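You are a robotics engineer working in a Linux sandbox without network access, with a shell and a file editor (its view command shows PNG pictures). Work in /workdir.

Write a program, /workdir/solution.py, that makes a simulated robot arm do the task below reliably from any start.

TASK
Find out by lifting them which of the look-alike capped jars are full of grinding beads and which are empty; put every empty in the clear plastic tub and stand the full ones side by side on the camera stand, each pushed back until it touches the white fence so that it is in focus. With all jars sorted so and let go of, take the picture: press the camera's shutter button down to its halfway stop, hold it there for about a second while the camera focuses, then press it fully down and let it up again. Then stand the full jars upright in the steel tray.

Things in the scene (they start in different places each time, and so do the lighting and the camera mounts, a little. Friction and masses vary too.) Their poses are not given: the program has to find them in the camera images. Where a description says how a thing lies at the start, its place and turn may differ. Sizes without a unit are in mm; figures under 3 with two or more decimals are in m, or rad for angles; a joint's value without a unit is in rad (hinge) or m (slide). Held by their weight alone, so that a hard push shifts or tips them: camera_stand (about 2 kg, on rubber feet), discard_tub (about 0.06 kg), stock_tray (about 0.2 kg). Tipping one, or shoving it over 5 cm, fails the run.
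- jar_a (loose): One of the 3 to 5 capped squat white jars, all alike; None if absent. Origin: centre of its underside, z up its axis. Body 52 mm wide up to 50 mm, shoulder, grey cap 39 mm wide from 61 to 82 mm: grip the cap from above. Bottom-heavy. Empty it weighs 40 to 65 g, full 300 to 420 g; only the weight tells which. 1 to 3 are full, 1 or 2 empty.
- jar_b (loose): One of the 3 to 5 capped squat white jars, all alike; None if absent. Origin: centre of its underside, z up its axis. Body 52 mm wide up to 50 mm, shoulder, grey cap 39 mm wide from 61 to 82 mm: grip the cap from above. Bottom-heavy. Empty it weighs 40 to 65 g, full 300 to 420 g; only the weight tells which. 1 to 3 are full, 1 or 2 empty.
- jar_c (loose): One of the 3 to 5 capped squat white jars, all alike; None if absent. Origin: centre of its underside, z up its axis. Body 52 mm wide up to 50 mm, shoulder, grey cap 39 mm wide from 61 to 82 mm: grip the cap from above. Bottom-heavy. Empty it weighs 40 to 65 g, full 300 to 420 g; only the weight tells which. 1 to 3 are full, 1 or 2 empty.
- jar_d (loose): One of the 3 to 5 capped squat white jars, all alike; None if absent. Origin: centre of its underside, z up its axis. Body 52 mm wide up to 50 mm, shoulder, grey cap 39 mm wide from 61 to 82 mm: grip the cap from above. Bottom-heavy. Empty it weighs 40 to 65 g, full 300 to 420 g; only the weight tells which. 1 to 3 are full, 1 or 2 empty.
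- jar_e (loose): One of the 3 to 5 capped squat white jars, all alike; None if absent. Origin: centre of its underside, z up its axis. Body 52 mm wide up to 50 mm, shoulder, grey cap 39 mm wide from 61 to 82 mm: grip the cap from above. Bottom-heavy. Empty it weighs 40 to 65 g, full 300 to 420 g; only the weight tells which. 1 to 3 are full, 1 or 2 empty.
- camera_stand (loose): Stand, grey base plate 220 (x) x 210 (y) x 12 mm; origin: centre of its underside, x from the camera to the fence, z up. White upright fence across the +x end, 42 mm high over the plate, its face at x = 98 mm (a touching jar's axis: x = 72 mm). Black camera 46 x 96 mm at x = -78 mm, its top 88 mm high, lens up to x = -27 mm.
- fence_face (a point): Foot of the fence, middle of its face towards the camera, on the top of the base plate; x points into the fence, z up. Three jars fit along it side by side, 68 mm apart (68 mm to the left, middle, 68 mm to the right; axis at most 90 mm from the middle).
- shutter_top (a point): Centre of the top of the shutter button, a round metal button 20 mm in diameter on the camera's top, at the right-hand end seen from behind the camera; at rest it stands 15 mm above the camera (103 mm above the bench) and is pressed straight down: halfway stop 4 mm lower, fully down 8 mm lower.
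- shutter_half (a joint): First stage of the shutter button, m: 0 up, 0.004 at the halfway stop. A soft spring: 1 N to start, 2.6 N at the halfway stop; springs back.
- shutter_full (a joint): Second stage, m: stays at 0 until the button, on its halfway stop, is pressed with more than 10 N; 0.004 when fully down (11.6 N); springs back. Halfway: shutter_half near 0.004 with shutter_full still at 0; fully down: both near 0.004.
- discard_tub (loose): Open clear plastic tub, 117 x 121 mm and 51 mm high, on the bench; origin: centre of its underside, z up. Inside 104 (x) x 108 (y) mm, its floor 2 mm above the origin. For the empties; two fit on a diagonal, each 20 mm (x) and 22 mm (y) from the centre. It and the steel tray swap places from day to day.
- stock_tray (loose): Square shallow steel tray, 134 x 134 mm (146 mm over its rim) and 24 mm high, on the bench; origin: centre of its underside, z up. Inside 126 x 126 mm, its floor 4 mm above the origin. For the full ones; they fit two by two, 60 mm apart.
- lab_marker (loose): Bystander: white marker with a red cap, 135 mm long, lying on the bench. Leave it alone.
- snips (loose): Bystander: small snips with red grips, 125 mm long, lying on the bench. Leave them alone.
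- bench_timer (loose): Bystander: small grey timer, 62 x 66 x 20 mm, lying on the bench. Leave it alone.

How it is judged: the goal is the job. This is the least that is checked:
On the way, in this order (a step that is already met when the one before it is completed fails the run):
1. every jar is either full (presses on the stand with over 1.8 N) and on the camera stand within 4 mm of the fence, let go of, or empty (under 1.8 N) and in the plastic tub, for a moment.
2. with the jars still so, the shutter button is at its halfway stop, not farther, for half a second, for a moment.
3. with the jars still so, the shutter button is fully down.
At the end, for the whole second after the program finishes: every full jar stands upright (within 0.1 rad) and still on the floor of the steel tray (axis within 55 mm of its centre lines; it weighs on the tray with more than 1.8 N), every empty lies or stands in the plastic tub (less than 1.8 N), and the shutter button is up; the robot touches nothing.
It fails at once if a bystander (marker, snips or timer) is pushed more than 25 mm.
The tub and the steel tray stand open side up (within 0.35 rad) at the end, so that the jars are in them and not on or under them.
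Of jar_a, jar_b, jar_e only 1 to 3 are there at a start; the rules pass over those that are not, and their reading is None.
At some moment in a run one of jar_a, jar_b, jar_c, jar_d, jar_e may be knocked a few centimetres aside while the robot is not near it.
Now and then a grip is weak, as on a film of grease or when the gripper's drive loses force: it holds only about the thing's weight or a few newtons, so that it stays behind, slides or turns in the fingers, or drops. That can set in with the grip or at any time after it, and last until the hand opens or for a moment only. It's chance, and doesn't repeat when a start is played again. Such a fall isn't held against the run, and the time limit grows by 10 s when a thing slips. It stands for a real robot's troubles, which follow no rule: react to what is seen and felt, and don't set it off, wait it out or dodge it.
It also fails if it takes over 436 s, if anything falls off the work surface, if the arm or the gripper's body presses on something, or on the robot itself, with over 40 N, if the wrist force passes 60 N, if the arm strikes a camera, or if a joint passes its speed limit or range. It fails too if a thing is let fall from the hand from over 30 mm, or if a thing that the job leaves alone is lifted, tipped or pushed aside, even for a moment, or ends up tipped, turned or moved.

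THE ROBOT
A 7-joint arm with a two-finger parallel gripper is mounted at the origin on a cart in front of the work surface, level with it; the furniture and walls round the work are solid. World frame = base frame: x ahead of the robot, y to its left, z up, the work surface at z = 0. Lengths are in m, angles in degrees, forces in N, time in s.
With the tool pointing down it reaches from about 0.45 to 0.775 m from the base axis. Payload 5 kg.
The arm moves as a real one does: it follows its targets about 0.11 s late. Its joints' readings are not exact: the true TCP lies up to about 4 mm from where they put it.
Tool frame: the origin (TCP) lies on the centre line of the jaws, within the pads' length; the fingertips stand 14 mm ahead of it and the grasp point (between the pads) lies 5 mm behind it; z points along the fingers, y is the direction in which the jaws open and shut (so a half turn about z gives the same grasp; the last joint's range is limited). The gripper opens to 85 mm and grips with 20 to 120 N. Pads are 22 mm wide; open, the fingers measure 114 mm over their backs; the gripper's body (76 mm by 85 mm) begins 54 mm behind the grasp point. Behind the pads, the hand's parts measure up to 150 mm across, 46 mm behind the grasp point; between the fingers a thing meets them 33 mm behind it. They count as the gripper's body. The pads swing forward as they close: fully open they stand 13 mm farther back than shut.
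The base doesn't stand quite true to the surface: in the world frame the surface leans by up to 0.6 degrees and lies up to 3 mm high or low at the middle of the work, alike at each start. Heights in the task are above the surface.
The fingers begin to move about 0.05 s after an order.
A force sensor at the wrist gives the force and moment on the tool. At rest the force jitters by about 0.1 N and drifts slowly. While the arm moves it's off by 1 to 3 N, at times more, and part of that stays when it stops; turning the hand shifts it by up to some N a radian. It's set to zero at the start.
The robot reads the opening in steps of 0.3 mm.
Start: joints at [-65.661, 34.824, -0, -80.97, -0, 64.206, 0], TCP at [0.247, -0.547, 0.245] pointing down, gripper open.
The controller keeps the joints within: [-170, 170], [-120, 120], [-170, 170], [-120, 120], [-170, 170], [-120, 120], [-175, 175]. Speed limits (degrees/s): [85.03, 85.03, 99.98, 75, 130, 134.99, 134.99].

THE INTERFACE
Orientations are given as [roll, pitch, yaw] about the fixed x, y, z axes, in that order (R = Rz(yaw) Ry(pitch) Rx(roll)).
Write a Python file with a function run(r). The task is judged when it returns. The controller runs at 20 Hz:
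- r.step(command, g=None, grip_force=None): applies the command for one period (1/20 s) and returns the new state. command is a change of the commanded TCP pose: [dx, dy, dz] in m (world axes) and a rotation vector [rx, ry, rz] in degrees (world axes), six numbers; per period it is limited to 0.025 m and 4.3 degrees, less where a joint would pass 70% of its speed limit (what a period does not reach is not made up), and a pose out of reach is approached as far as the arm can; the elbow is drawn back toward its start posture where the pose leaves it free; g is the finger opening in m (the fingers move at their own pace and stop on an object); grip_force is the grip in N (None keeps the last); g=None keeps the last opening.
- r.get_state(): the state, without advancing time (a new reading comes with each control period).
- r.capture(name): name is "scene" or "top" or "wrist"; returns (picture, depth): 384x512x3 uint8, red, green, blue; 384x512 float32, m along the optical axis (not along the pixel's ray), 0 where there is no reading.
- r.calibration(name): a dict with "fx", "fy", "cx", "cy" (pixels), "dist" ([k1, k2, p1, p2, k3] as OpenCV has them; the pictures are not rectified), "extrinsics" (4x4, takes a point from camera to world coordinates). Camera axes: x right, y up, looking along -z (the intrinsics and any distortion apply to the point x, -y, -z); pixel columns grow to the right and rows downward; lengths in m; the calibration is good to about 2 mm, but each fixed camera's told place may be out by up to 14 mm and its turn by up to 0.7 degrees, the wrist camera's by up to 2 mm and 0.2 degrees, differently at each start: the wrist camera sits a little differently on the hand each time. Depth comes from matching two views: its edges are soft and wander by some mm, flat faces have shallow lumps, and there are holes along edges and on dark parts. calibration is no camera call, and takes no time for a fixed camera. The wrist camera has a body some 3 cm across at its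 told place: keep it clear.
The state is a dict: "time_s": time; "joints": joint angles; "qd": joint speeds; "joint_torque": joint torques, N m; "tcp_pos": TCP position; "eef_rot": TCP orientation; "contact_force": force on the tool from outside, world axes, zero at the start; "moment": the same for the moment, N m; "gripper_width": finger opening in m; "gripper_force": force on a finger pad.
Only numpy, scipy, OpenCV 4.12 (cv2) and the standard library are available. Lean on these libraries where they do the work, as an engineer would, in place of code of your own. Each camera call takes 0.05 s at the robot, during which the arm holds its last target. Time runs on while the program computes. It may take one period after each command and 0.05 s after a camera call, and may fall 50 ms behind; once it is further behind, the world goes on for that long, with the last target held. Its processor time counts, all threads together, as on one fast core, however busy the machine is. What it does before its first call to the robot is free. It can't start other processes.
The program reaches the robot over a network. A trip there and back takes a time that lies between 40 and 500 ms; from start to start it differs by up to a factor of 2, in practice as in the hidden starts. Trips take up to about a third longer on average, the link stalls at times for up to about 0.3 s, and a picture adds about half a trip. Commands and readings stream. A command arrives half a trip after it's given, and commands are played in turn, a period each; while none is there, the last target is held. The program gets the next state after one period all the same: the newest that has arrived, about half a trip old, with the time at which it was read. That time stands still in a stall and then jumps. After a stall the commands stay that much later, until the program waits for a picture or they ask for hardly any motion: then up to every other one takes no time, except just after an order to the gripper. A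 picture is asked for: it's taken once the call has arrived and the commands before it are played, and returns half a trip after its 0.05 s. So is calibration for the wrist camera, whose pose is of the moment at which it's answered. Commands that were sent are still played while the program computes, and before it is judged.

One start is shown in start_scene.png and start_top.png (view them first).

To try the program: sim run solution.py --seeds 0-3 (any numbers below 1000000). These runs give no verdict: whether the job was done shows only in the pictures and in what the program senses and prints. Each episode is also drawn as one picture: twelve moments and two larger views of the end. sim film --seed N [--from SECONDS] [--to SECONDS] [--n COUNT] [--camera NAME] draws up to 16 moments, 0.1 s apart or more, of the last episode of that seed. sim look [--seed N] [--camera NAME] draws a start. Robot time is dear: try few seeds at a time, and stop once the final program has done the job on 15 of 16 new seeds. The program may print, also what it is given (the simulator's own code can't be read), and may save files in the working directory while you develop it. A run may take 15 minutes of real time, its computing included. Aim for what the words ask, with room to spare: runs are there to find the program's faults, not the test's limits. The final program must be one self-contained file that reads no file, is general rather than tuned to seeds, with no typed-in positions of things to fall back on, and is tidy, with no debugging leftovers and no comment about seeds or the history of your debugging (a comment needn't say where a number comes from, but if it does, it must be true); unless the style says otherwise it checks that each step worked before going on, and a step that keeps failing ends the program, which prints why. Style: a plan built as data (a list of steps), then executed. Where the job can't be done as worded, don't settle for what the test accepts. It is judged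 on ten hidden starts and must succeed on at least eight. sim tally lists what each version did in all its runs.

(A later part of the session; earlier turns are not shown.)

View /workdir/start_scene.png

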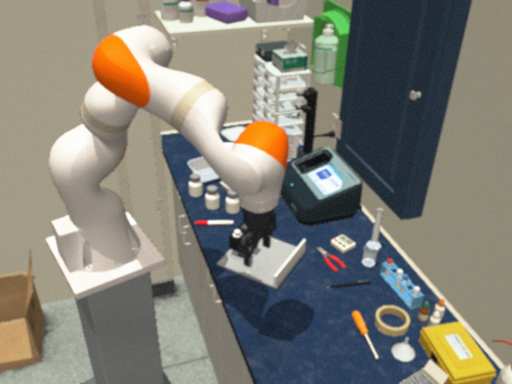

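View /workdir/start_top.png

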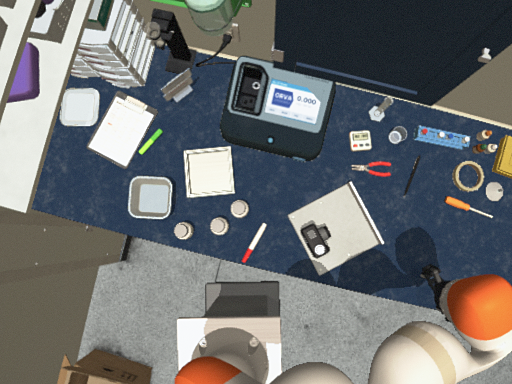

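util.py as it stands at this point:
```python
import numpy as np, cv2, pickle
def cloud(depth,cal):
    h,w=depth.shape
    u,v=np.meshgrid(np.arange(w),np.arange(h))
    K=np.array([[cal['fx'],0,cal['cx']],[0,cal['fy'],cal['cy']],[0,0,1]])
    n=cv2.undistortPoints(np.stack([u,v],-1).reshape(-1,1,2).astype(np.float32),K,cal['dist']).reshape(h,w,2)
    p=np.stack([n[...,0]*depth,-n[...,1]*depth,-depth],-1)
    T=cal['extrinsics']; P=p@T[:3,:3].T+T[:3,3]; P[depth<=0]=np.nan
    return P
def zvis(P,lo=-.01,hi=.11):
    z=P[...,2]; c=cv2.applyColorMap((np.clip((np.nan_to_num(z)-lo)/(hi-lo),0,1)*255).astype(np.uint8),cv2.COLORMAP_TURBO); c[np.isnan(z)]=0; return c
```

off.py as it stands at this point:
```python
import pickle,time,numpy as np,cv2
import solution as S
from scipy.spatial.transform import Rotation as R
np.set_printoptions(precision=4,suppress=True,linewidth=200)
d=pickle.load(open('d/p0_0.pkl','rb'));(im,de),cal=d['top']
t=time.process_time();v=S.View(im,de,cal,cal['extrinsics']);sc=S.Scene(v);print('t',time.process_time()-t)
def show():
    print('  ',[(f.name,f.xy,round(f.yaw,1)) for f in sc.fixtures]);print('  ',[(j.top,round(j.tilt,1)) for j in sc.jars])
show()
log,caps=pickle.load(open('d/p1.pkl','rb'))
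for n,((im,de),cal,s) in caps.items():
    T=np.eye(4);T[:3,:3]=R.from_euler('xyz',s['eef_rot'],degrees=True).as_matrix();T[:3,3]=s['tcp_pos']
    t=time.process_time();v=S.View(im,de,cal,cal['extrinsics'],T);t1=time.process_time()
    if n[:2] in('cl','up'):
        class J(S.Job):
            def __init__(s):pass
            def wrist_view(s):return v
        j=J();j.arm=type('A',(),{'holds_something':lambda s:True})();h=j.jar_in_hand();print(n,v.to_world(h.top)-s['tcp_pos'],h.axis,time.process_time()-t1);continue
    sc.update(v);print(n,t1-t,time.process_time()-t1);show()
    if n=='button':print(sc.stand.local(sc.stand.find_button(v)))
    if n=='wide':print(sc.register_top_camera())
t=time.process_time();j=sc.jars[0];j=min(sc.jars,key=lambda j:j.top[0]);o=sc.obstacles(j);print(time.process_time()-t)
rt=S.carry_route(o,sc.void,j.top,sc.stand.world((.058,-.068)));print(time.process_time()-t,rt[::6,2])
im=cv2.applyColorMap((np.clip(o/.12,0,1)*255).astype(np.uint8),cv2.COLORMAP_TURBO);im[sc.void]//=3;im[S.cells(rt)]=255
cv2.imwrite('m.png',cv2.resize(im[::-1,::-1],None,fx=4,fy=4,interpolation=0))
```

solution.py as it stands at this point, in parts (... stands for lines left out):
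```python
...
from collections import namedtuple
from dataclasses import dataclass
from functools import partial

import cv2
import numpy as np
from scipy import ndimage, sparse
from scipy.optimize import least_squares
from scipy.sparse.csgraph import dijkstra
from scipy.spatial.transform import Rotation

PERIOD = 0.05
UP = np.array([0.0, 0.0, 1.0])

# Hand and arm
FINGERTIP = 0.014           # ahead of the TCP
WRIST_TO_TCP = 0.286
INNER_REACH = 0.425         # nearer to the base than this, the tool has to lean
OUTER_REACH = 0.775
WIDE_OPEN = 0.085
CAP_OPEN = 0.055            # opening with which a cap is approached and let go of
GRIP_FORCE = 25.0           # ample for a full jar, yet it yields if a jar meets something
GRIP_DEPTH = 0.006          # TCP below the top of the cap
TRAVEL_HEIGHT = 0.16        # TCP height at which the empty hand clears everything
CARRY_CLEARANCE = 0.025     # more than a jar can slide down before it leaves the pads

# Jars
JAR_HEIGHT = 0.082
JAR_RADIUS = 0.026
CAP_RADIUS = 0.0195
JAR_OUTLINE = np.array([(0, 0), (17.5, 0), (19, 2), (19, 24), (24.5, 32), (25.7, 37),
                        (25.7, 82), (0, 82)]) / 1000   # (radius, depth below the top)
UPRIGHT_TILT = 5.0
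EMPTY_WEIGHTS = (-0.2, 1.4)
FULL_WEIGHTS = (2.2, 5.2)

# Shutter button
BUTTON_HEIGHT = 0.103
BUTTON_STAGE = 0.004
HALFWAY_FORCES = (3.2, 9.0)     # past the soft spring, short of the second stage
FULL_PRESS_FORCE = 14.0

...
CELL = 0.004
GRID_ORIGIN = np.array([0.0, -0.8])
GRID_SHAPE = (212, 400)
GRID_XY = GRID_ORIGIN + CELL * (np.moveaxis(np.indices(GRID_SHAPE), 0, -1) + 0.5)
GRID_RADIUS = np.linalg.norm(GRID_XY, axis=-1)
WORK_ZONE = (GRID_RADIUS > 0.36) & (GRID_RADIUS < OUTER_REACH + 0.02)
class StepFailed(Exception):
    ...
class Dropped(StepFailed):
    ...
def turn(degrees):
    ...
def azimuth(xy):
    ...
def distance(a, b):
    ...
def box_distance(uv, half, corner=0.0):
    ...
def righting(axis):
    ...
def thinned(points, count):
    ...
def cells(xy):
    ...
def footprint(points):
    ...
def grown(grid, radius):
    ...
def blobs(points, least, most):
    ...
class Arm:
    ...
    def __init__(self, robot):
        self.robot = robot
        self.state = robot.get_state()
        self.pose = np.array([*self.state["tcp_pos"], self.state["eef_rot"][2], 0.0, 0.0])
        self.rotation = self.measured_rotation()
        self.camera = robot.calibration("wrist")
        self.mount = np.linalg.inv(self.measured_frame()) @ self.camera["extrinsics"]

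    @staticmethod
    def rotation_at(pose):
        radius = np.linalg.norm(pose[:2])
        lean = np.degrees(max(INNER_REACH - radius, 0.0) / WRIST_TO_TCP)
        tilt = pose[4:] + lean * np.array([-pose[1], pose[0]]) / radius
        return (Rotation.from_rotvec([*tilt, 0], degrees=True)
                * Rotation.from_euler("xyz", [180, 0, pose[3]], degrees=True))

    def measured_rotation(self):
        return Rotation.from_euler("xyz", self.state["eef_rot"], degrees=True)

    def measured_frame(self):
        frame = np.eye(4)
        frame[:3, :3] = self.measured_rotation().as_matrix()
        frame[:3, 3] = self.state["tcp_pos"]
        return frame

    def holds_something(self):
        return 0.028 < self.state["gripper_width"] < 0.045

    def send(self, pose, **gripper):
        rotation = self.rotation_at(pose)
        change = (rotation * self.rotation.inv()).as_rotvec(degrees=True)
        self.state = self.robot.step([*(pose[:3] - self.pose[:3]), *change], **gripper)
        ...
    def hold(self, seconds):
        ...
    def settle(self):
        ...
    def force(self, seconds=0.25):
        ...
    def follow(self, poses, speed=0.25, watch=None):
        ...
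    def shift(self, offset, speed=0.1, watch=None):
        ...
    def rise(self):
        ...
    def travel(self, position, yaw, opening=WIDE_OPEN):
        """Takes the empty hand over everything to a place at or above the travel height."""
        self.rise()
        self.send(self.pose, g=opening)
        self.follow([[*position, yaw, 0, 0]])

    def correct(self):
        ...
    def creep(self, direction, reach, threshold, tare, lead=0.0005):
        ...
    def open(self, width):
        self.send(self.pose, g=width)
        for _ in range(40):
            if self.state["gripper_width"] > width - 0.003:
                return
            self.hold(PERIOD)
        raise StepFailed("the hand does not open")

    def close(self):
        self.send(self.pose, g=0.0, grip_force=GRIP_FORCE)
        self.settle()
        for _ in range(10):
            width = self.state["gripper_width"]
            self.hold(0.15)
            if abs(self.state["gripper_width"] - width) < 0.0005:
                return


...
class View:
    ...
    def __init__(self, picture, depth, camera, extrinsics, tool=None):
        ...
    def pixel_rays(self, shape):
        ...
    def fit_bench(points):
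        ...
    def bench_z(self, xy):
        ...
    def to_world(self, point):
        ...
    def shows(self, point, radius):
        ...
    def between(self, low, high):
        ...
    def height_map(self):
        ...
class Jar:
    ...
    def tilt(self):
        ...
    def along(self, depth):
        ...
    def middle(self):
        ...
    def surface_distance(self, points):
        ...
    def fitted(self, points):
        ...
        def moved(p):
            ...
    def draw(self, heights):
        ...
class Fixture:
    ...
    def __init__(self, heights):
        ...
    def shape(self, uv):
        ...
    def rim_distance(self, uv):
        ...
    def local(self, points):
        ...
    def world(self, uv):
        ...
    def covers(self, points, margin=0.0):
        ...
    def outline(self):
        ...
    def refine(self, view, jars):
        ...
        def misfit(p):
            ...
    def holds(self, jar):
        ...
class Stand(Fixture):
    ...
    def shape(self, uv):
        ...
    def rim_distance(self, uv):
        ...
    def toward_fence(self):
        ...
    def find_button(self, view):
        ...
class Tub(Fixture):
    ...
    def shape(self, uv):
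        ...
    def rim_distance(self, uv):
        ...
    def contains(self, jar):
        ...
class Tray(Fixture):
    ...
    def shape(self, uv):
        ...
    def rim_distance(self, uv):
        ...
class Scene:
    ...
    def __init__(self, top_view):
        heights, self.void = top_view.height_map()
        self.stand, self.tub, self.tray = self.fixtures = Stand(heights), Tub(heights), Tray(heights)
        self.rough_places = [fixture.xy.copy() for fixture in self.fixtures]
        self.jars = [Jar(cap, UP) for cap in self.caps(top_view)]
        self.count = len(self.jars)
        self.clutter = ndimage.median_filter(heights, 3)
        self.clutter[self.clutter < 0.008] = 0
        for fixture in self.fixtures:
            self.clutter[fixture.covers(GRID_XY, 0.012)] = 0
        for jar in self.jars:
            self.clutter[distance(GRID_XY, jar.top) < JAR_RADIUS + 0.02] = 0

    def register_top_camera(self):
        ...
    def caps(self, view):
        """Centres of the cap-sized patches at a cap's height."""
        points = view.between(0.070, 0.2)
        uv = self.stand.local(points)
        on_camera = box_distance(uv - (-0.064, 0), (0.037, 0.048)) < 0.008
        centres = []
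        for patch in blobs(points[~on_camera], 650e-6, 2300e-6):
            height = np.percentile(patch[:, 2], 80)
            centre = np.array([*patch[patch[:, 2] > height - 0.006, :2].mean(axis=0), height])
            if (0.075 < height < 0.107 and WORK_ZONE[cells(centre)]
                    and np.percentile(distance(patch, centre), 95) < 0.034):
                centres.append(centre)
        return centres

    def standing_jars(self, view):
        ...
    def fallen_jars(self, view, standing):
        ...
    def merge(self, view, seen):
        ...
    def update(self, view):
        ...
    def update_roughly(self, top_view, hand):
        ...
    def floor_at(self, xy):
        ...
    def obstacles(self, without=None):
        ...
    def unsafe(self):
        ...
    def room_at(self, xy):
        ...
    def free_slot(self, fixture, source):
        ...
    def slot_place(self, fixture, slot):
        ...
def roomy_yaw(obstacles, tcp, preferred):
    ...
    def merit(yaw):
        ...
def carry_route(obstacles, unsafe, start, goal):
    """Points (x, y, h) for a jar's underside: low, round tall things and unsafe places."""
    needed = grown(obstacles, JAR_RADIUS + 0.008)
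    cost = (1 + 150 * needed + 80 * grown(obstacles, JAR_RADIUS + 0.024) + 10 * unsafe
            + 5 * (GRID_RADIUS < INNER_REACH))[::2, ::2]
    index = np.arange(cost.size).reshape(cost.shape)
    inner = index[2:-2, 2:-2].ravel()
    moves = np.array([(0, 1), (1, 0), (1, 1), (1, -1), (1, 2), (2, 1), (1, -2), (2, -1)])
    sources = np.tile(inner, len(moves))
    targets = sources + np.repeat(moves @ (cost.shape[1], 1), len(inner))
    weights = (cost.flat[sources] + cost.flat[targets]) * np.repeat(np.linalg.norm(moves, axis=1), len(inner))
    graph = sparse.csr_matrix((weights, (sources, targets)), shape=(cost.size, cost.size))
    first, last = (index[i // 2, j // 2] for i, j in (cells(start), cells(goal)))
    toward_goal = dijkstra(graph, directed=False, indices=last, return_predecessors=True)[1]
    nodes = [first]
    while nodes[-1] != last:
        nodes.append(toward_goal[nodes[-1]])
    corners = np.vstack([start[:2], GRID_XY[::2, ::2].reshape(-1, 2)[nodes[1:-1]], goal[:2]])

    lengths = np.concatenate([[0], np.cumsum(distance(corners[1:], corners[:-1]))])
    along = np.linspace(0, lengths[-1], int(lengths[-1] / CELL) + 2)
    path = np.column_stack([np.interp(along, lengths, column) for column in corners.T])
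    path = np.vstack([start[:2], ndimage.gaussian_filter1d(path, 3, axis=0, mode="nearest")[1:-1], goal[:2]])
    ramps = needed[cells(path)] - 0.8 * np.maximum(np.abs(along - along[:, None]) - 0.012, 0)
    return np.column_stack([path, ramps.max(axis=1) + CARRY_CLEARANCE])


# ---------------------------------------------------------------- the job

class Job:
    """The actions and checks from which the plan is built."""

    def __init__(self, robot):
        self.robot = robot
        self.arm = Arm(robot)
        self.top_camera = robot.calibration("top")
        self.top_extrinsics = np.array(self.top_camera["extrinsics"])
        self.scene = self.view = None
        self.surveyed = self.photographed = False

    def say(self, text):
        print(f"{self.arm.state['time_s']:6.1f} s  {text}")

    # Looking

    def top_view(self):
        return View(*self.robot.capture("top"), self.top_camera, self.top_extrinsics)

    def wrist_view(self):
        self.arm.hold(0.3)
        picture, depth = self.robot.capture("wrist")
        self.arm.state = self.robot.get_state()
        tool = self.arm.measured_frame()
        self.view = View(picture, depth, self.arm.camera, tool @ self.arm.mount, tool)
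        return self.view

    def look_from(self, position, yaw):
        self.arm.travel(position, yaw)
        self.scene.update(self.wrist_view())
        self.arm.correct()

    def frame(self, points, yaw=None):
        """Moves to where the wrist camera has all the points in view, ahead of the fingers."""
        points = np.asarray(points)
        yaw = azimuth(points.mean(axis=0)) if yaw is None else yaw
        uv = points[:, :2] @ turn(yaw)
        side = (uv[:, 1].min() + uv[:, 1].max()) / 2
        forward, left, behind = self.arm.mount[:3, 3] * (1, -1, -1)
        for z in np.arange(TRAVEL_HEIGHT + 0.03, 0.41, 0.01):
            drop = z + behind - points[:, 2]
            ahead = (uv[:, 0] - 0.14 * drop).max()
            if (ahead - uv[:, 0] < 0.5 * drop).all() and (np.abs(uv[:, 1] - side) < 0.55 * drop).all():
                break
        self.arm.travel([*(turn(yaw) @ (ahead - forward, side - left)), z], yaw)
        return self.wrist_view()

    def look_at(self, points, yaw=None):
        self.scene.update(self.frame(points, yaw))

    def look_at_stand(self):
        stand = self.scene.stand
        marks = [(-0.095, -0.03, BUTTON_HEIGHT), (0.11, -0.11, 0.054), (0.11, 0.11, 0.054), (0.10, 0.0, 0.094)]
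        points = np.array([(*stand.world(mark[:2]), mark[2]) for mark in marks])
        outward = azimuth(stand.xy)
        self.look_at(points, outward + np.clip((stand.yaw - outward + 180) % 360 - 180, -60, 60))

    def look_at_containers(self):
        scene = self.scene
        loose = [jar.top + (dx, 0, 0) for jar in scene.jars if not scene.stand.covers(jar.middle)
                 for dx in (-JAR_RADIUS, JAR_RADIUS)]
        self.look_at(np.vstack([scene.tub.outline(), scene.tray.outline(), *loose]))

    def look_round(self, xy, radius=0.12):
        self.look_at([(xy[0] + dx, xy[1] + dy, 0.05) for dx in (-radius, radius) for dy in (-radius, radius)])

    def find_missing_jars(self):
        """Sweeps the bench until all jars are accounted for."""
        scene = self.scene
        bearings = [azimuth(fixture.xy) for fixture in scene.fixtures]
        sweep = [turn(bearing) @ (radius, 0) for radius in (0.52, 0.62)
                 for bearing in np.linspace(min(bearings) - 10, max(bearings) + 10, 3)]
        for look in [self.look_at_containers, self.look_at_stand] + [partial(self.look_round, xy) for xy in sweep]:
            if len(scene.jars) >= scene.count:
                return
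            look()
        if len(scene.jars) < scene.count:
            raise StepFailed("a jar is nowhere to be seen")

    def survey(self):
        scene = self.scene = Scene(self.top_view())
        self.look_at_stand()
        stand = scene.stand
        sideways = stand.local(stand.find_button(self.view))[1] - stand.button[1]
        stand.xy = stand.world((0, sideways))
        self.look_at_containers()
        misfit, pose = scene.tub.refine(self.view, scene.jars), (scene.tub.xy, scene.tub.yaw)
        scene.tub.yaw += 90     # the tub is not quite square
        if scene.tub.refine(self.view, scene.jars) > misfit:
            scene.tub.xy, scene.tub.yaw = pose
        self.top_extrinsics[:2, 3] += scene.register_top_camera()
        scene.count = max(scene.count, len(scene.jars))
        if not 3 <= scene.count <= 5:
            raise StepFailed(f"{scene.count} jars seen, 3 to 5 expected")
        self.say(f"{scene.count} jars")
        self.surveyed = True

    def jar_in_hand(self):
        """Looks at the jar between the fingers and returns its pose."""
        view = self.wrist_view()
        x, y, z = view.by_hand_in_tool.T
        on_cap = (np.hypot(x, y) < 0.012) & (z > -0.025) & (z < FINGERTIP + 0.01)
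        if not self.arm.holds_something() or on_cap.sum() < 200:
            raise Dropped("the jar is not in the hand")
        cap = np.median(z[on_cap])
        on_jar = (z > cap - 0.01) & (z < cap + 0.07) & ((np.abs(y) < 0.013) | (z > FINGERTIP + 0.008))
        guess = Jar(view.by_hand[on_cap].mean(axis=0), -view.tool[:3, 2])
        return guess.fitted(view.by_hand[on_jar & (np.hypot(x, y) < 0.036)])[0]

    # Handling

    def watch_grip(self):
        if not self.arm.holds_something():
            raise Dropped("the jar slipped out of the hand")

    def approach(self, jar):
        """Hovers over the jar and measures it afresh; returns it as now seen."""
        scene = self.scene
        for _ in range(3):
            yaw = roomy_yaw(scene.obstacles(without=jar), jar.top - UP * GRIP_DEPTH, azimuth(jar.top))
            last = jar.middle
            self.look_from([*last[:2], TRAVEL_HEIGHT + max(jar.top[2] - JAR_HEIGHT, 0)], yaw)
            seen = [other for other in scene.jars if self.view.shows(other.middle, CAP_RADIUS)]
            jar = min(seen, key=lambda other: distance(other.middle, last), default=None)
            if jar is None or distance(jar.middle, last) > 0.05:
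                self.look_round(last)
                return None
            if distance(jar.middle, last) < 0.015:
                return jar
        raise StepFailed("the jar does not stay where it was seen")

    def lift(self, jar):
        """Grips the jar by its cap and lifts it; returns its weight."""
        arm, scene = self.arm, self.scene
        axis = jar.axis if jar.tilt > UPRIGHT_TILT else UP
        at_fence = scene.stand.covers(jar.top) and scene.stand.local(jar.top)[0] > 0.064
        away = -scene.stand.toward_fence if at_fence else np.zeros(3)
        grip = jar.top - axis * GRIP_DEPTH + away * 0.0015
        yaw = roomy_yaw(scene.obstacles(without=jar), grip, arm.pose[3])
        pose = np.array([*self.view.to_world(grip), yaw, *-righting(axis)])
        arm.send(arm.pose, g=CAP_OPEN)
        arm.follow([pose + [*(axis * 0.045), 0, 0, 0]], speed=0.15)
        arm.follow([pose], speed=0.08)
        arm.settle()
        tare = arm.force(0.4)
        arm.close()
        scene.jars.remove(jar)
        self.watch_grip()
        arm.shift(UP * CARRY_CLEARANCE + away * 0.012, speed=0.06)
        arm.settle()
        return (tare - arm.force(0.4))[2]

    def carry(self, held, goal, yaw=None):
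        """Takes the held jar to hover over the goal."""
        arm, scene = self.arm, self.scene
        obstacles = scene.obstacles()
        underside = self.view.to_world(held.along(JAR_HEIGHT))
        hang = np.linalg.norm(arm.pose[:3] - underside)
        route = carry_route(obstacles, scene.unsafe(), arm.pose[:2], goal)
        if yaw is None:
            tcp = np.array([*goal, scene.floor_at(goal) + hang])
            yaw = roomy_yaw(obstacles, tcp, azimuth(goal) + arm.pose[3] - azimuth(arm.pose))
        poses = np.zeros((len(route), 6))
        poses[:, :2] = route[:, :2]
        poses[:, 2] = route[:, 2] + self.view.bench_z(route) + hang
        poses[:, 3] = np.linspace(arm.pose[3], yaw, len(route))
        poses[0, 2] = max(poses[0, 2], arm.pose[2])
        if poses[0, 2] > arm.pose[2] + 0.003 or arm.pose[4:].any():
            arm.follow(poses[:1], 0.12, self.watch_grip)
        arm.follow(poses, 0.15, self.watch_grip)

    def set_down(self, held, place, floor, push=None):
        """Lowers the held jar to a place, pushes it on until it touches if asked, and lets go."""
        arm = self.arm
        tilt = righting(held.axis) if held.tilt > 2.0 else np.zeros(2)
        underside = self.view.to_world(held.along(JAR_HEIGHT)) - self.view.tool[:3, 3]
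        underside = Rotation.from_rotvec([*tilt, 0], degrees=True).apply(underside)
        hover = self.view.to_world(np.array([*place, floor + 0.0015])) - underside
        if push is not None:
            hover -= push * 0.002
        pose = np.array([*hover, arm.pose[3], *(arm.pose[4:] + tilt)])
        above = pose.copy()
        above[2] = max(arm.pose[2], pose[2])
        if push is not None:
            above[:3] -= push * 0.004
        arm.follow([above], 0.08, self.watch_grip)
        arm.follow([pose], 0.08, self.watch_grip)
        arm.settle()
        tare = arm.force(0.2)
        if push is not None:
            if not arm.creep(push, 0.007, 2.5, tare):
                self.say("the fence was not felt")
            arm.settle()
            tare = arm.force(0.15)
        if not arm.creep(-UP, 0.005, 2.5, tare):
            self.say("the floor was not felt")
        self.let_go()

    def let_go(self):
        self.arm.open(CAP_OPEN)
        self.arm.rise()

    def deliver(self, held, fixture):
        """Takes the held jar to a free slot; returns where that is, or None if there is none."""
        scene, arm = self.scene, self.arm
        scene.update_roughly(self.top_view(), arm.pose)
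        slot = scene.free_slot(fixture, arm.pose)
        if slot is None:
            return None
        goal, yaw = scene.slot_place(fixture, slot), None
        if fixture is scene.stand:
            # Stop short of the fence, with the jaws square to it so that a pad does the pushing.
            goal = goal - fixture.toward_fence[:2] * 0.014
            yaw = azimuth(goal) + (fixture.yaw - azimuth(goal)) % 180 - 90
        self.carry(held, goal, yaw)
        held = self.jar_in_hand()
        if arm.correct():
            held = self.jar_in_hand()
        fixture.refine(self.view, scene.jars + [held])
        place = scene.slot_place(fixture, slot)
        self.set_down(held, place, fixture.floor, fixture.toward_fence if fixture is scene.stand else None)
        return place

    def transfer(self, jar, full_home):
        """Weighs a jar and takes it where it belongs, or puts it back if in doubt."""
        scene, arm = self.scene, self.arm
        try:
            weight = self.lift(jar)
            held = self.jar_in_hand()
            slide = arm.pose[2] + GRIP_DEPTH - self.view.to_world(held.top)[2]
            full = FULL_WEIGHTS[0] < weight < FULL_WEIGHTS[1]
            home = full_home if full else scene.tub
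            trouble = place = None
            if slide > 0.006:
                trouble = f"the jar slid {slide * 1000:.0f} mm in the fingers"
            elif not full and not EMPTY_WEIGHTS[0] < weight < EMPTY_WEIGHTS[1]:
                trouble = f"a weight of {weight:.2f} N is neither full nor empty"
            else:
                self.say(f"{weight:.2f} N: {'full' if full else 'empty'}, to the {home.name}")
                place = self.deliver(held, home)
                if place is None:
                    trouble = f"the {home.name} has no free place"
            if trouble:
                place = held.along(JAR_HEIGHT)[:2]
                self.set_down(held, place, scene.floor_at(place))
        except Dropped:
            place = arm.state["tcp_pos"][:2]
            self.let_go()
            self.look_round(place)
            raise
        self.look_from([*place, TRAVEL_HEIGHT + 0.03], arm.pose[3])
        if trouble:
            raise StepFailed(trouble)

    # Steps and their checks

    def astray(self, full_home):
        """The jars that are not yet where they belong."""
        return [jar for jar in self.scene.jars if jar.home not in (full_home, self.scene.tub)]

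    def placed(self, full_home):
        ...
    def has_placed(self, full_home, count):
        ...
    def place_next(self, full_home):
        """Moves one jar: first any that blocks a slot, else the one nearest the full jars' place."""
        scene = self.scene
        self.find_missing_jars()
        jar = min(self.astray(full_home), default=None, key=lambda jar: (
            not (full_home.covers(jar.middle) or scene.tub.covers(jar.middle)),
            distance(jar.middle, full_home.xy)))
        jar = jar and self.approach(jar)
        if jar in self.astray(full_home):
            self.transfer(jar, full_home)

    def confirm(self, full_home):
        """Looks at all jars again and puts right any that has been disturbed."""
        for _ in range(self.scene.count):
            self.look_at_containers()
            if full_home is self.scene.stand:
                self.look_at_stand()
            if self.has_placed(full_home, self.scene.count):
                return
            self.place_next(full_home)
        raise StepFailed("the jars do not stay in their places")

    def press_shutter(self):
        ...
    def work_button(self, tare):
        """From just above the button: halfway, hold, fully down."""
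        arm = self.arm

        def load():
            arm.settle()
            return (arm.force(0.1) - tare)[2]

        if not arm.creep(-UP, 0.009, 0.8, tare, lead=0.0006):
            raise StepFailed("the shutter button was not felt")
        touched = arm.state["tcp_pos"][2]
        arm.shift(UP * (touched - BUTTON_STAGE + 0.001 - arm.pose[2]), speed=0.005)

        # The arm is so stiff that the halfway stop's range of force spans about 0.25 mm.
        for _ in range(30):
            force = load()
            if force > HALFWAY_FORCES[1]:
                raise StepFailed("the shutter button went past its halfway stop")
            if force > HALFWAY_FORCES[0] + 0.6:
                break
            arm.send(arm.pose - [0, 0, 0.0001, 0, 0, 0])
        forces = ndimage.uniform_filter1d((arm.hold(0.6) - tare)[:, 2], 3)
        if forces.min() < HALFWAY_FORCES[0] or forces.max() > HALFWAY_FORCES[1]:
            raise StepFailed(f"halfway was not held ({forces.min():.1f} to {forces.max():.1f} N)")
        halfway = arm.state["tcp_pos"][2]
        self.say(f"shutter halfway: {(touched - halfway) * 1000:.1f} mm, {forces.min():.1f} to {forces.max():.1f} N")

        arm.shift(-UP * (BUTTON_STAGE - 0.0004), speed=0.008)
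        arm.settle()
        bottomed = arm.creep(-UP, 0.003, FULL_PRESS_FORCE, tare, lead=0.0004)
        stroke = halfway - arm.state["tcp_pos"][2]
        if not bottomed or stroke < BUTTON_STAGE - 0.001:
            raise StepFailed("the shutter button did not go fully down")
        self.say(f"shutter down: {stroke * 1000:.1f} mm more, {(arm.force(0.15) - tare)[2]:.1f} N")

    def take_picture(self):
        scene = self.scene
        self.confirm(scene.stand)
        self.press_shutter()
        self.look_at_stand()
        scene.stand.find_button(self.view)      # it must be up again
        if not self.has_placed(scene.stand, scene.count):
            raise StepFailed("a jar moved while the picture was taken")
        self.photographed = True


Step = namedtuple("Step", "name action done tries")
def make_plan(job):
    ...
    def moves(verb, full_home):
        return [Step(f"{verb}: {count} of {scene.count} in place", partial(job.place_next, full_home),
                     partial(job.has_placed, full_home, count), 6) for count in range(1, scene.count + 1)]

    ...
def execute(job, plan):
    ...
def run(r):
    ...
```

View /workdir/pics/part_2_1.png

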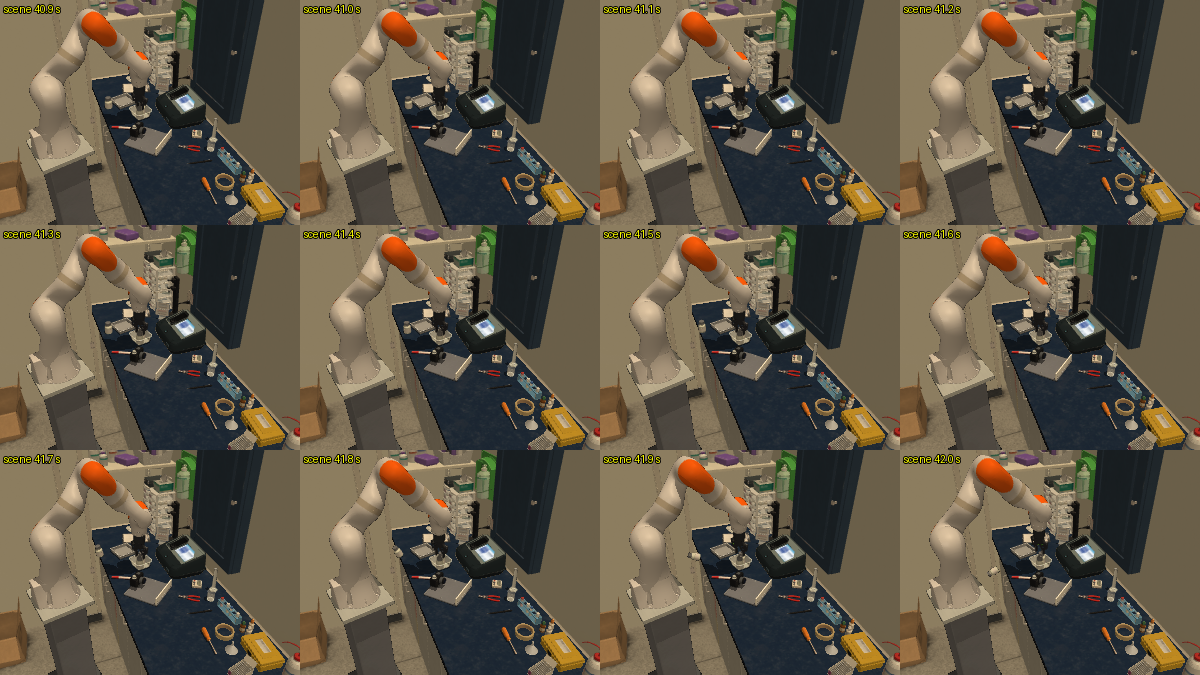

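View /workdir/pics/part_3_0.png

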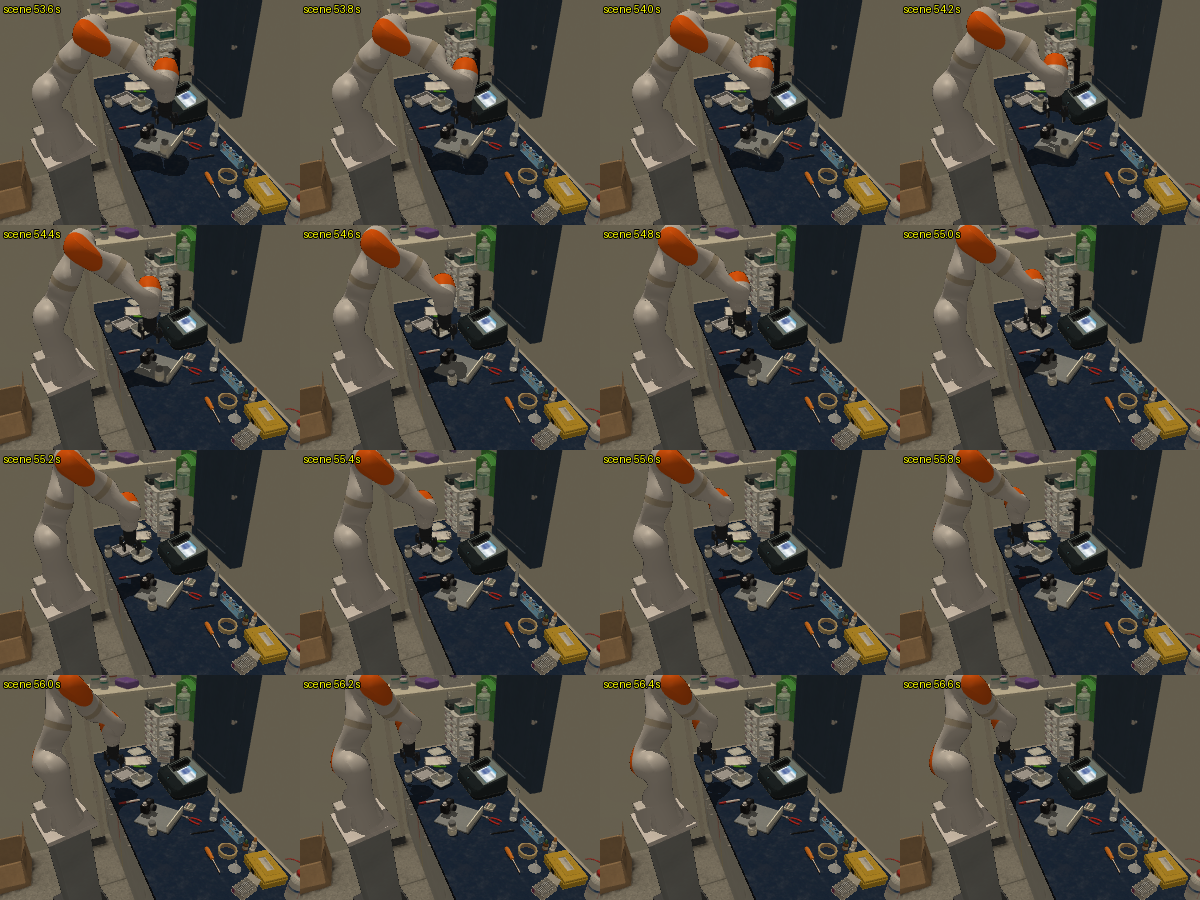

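```bash
cd /workdir; python3 - <<'E'
from util import *
d=pickle.load(open('d/p0_0.pkl','rb'));im=np.zeros((800,1600,3),np.uint8)
for k,n in enumerate(('top','scene')):
    (i,de),cal=d[n];P=cloud(de,cal).reshape(-1,3);P=P[(P[:,2]>-.03)];P=P[np.argsort(P[:,2])]
    c=cv2.applyColorMap((np.clip(P[:,2],0,1)*255).astype(np.uint8)[:,None],cv2.COLORMAP_TURBO)[:,0]
    u=((.8-P[:,1])*500).astype(int);v=((1.2-P[:,0])*500).astype(int);m=(u>=0)&(u<800)&(v>=0)&(v<800)
    im[v[m],u[m]+800*k]=c[m]
    for g in np.arange(-.8,1.21,.2):
        cv2.putText(im,f'{g:.1f}',(800*k+int((.8-g)*500),795),0,.4,(255,255,255));cv2.putText(im,f'{g:.1f}',(800*k,int((1.2-g)*500)),0,.4,(255,255,255))
    T=P[(P[:,2]>.2)&(P[:,1]>-.05)&(P[:,0]>.25)|(P[:,2]>.2)&(P[:,0]>.55)]
    for q in[(.55,.36),(.58,.25),(.64,.05),(.45,.25),(.56,-.38),(.6,-.1)]:
        dd=np.hypot(*(T[:,:2]-q).T);j=np.argsort(dd)[5];print(n,q,dd[j].round(3),T[j].round(2))
cv2.imwrite('m.png',im)
E
```

View /workdir/m.png

```text
top (0.55, 0.36) 0.003 [0.55 0.36 0.58]
top (0.58, 0.25) 0.056 [0.58 0.31 0.57]
top (0.64, 0.05) 0.229 [0.7  0.27 0.75]
top (0.45, 0.25) 0.093 [0.49 0.33 0.57]
top (0.56, -0.38) 0.239 [ 0.79 -0.44  0.23]
top (0.6, -0.1) 0.273 [ 0.86 -0.17  0.33]
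scene (0.55, 0.36) 0.008 [0.54 0.36 0.6 ]
scene (0.58, 0.25) 0.044 [0.58 0.29 0.59]
scene (0.64, 0.05) 0.125 [0.76 0.03 0.27]
scene (0.45, 0.25) 0.073 [0.47 0.32 0.59]
scene (0.56, -0.38) 0.198 [ 0.61 -0.19  0.29]
scene (0.6, -0.1) 0.071 [ 0.62 -0.17  0.27]
```

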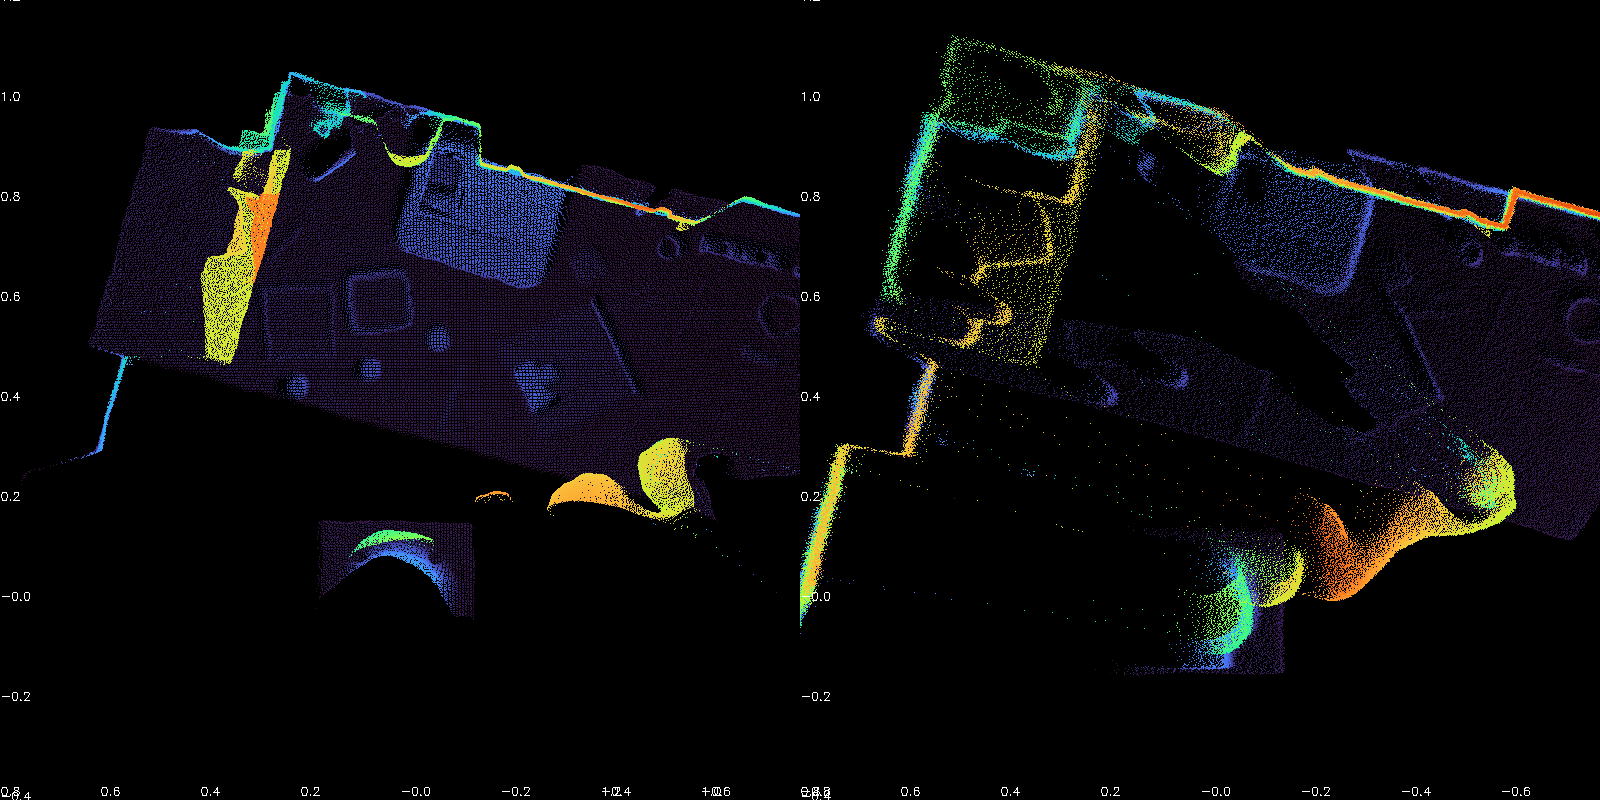

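```bash
cd /workdir; python3 - <<'E'
s=open('solution.py').read()
def rep(a,b):
    global s
    assert s.count(a)==1,(s.count(a),a)
    s=s.replace(a,b)
rep("from scipy.spatial.transform","from scipy.spatial import cKDTree\nfrom scipy.spatial.transform")
rep("INNER_REACH =","WRIST_ROOM = 0.125          # kept between furniture and the centre line of wrist and forearm\nINNER_REACH =")
rep("UPRIGHT_TILT = 5.0\n","""UPRIGHT_TILT = 5.0
LYING_TILT = 50.0           # beyond this a jar is gripped by its body and stood up first
SELF_RIGHTING_TILT = 28.0   # let go of at this tilt, a jar settles on its bottom
""")
# furniture guard
rep('''        self.mount = np.linalg.inv(self.measured_frame()) @ self.camera["extrinsics"]
''','''        self.mount = np.linalg.inv(self.measured_frame()) @ self.camera["extrinsics"]
        self.furniture = None

    def note_furniture(self, view):
        """Remembers what stands as high as the wrist in a view, the arm itself left out."""
        points = view.between(0.3, 1.0)
        along = np.clip(points[:, :2] @ self.pose[:2] / (self.pose[:2] @ self.pose[:2]), 0, 1)
        points = points[distance(points, np.outer(along, self.pose[:2])) > 0.22]
        self.furniture = cKDTree(np.vstack([points, points - UP * 0.03]))   # tops and undersides

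    def clear_of_furniture(self, pose):
        """The pose, moved sideways as far as the wrist and forearm need."""
        pose = np.array(pose)
        for _ in range(50):
            up_the_arm = np.array([*(-0.9 * pose[:2] / np.linalg.norm(pose[:2])), 0.42])
            limbs = pose[:3] + UP * WRIST_TO_TCP + np.outer((0.0, 0.08, 0.16), up_the_arm)
            gaps, nearest = self.furniture.query(limbs, distance_upper_bound=WRIST_ROOM)
            worst = np.argmin(gaps)
            if gaps[worst] >= WRIST_ROOM:
                return pose
            away = (limbs[worst] - self.furniture.data[nearest[worst]])[:2]
            if away @ pose[:2] > 0:
                away = -pose[:2]
            pose[:2] += 0.006 * away / np.linalg.norm(away)
        raise StepFailed("there is no room for the arm")
''')
rep("        self.follow([[*position, yaw, 0, 0]])\n","""        line = np.linspace(self.pose, [*position, yaw, 0, 0], 9)[1:]
        self.follow([self.clear_of_furniture(pose) for pose in line])
""")
rep("        scene = self.scene = Scene(self.top_view())\n","""        top_view = self.top_view()
        scene = self.scene = Scene(top_view)
        self.arm.note_furniture(top_view)
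""")
rep("        self.surveyed = self.photographed = False\n","")
rep("        self.surveyed = True\n","")
rep("        self.photographed = True\n","")
rep("        self.look_from([*place, TRAVEL_HEIGHT + 0.03], arm.pose[3])","        self.look_from([*place, TRAVEL_HEIGHT + 0.012], arm.pose[3])")
rep("np.linspace(min(bearings) - 10, max(bearings) + 10, 3)","np.linspace(min(bearings) - 10, max(bearings) + 5, 3)")
# clutter-aware caps
rep('''        self.jars = [Jar(cap, UP) for cap in self.caps(top_view)]
''','''        self.clutter = np.zeros(GRID_SHAPE)
        self.jars = [Jar(cap, UP) for cap in self.caps(top_view)]
''')
rep('''        centres = []
        for patch in blobs(points[~on_camera],''','''        on_clutter = grown(self.clutter, 0.008)[cells(points)] > 0.06
        centres = []
        for patch in blobs(points[~on_camera & ~on_clutter],''')
# ordering, confirm
rep('''        """Moves one jar: first any that blocks a slot, else the one nearest the full jars' place."""
        scene = self.scene
        self.find_missing_jars()
''','''        """Moves one jar: first any that blocks a slot, else the one nearest the bench's edge."""
        scene = self.scene
        self.find_missing_jars()
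        to_edge = np.minimum(ndimage.distance_transform_edt(~scene.void) * CELL, 0.1)
''')
rep('''            distance(jar.middle, full_home.xy)))
        jar = jar and self.approach(jar)
        if jar in self.astray(full_home):
            self.transfer(jar, full_home)
''','''            to_edge[cells(jar.middle)], distance(jar.middle, full_home.xy)))
        jar = jar and self.approach(jar)
        if jar in self.astray(full_home):
            if jar.tilt > LYING_TILT:
                self.stand_up(jar)
            else:
                self.transfer(jar, full_home)
''')
rep('''        for _ in range(self.scene.count):
            self.look_at_containers()
            if full_home is self.scene.stand:
                self.look_at_stand()
            if self.has_placed(full_home, self.scene.count):
                return
            self.place_next(full_home)
''','''        scene = self.scene
        for jar in scene.jars:
            jar.home = None
        self.look_at_containers()
        if full_home is scene.stand:
            self.look_at_stand()
        for _ in range(scene.count + 2):
            if self.has_placed(full_home, scene.count):
                return
            self.place_next(full_home)
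''')
# shutter
rep("touched - BUTTON_STAGE + 0.001 - arm","touched - BUTTON_STAGE + 0.0007 - arm")
rep("            arm.send(arm.pose - [0, 0, 0.0001, 0, 0, 0])\n","            arm.send(arm.pose - [0, 0, 0.0001 if force > 1.5 else 0.0004, 0, 0, 0])\n")
rep("arm.hold(0.6) - tare","arm.hold(0.5) - tare")
# standing a jar up
rep('''# ---------------------------------------------------------------- the job
''','''def righting_place(obstacles, unsafe, near, hand):
    """A bare spot, and a yaw, at which the hand has room to lean far over backwards."""
    bare = (grown(obstacles, 0.052) == 0) & (unsafe == 0) & (GRID_RADIUS > 0.49) & (GRID_RADIUS < 0.68)
    bare &= distance(GRID_XY, near) < 0.45
    spots = GRID_XY[bare]
    if len(spots) == 0:
        raise StepFailed("there is no bare spot to stand the jar up on")
    parts = [(behind, grown(obstacles, half_width), underside) for behind, half_width, underside in
             ((0.05, 0.075, 0.028), (0.10, 0.05, 0.05), (0.16, 0.06, 0.065), (0.25, 0.10, 0.075))]
    options = []
    for swing in (-70, -50, 50, 70):
        yaws = azimuth(spots.T) + swing
        ahead = np.column_stack([np.cos(np.radians(yaws)), np.sin(np.radians(yaws))])
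        room = np.min([underside - heights[cells(spots - behind * ahead)]
                       for behind, heights, underside in parts], axis=0)
        merit = np.minimum(room, 0.015) - 0.02 * distance(spots, near) - 1e-5 * np.abs(yaws - hand)
        merit[distance(spots - 0.25 * ahead, (0, 0)) < INNER_REACH] = -np.inf
        best = np.argmax(merit)
        options.append((merit[best], room[best], spots[best], yaws[best]))
    _, room, spot, yaw = max(options, key=lambda option: option[0])
    if room < 0.003:
        raise StepFailed("there is no room to stand the jar up")
    return spot, yaw


# ---------------------------------------------------------------- the job
''')
rep('''    # Steps and their checks
''','''    def grip_lying(self, jar):
        """Grips a lying jar's body from above, the camera on the side of its cap."""
        arm, opening = self.arm, 0.066
        centre = jar.along(0.052)
        outward = azimuth(centre)
        yaw = outward + np.clip((azimuth(jar.axis) - outward + 180) % 360 - 180, -170, 170)
        uv = np.abs((GRID_XY - centre[:2]) @ turn(yaw))
        under_fingers = box_distance(uv - (0, opening / 2 + 0.006), (0.014, 0.012)) < 0
        tips = max(centre[2] - 0.012, self.scene.obstacles(without=jar)[under_fingers].max() + 0.003)
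        if tips > centre[2] - 0.002:
            raise StepFailed("the fingers have no room beside the fallen jar")
        grip = self.view.to_world(np.array([*centre[:2], tips + FINGERTIP - 0.003]))
        arm.travel([*grip[:2], TRAVEL_HEIGHT], yaw, opening)
        arm.follow([[*grip, yaw, 0, 0]], speed=0.06)
        arm.close(2 * GRIP_FORCE)
        self.scene.jars.remove(jar)

    def stand_up(self, jar):
        """Lifts a lying jar, leans the hand until the jar is nearly upright, and sets it down."""
        arm, scene = self.arm, self.scene
        self.say("standing a fallen jar up")
        spot, yaw = righting_place(scene.obstacles(without=jar), scene.unsafe(), jar.middle, azimuth(jar.axis))
        self.grip_lying(jar)
        try:
            lean = min(jar.tilt - SELF_RIGHTING_TILT, 64.0)
            tilt = turn(yaw) @ (0, -lean)
            motion = (Rotation.from_rotvec([*tilt, 0], degrees=True)
                      * Rotation.from_euler("z", yaw - arm.pose[3], degrees=True))
            bottom = motion.apply(self.view.to_world(jar.along(JAR_HEIGHT)) - arm.pose[:3])
            lowest = bottom[2] - JAR_RADIUS * np.sin(np.radians(jar.tilt - lean))
            down = self.view.to_world(np.array([*spot, 0.004 - lowest]))
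            self.watch_grip()
            arm.shift(UP * (TRAVEL_HEIGHT - arm.pose[2]), watch=self.watch_grip)
            arm.follow([[*spot, TRAVEL_HEIGHT, yaw, 0, 0]], 0.15, self.watch_grip)
            arm.follow([[*spot, down[2] + 0.05, yaw, *tilt]], 0.1, self.watch_grip)
            arm.settle()
            arm.correct()
            arm.follow([[*down, yaw, *tilt]], 0.04, self.watch_grip)
            arm.settle()
            arm.creep(-UP, 0.012, 2.0, arm.force(), lead=0.001)
            arm.open(0.075)
            arm.shift(arm.rotation.apply((0, 0, -0.07)), speed=0.04)
        except Dropped:
            spot = arm.state["tcp_pos"][:2]
            raise
        finally:
            arm.rise()
            arm.follow([[*arm.pose[:4], 0, 0]])
            self.look_round(spot)

    # Steps and their checks
''')
rep('''    def close(self):
        self.send(self.pose, g=0.0, grip_force=GRIP_FORCE)''','''    def close(self, force=GRIP_FORCE):
        self.send(self.pose, g=0.0, grip_force=force)''')
rep('''        return 0.028 < self.state["gripper_width"] < 0.045''','''        return self.state["gripper_width"] > 0.028''')
rep("job.place_next, full_home),\n                     partial(job.has_placed, full_home, count), 6)","job.place_next, full_home),\n                     partial(job.has_placed, full_home, count), 6)")
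open('solution.py','w').write(s)
E
cat > t_lying.py <<'E'
# development harness: lays the first jar on its side, then runs the job
import numpy as np, types, sys, pickle
S=types.ModuleType('S'); sys.modules['S']=S; exec(open('/workdir/solution.py').read(),S.__dict__)
def run(r):
    job=S.Job(r); job.survey(); arm,sc=job.arm,job.scene
    for k in range(2):
        jar=job.approach(min([j for j in sc.jars],key=lambda j:j.top[1] if k==0 else -j.top[1]))
        spot,yaw=S.righting_place(sc.obstacles(jar),sc.unsafe(),jar.middle,0); print('spot',spot,yaw)
        print('w',job.lift(jar)); arm.rise(); arm.shift([0,0,.03]); arm.follow([[*spot,.19,yaw,0,0]])
        y2=yaw if k==0 else yaw+60*np.sign(S.azimuth(spot)-yaw)*2
        tilt=S.turn(y2)@(0,-58)
        arm.follow([[*spot,.19,y2,0,0]]);arm.follow([[*spot,.12,y2,*tilt]]); arm.follow([[*spot,.074,y2,*tilt]],.05); arm.settle(); print(arm.state['joints'].round())
        arm.open(.085); arm.shift(arm.rotation.apply((0,0,-.05))); arm.rise(); arm.follow([[*arm.pose[:4],0,0]])
        job.look_round(spot); print([(j.top.round(3),round(j.tilt),round(S.azimuth(j.axis))) for j in sc.jars])
        job.find_missing_jars()
        for j in list(sc.jars):
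            if j.tilt>50:
                o=arm.creep
                def c(*a,**k):
                    z=arm.pose[2];x=o(*a,**k);print('creep',x,z-arm.pose[2],arm.state['joints'].round(),arm.state['gripper_width']);return x
                arm.creep=c
                job.stand_up(job.approach(j)); arm.creep=o
                job.say(str([(j.top.round(3),round(j.tilt)) for j in sc.jars]))
        if k==0:
            j=min(sc.jars,key=lambda j:S.distance(j.middle,spot)); job.transfer(job.approach(j),sc.stand)
E
time sim run t_lying.py --seeds 0-0
```

```text
seed 0: stopped at 68.33 s: the arm or the gripper's body pressed on something with over 40 N (arm wrist2 on wall_shelving_c1) (68.33 s, 2.29 s of it while the program computed)
  peaks (forces smoothed over 0.04 s; joint_speed as a share of its limit): {'wrist_N': 10.45, 'joint_speed': 0.44}
  printed:
       7.9 s  3 jars
    spot [ 0.302 -0.39 ] 17.752731106512307
    w 0.6603514932869873
    [-105.   60.   30. -107.   47.   44. -145.]
    [(array([ 0.321, -0.391,  0.085]), 22, -154), (array([0.418, 0.201, 0.082]), 0, -41), (array([0.452, 0.055, 0.082]), 0, 176)]
      42.8 s  0.67 N: empty, to the tub
    spot [0.498 0.414] 89.73760460040488
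    w 3.295721307605698
seed 0 drawn, picture: /workdir/pics/film_5_0.png
1 run

real	1m49.699s
user	0m0.033s
sys	0m0.010s
```

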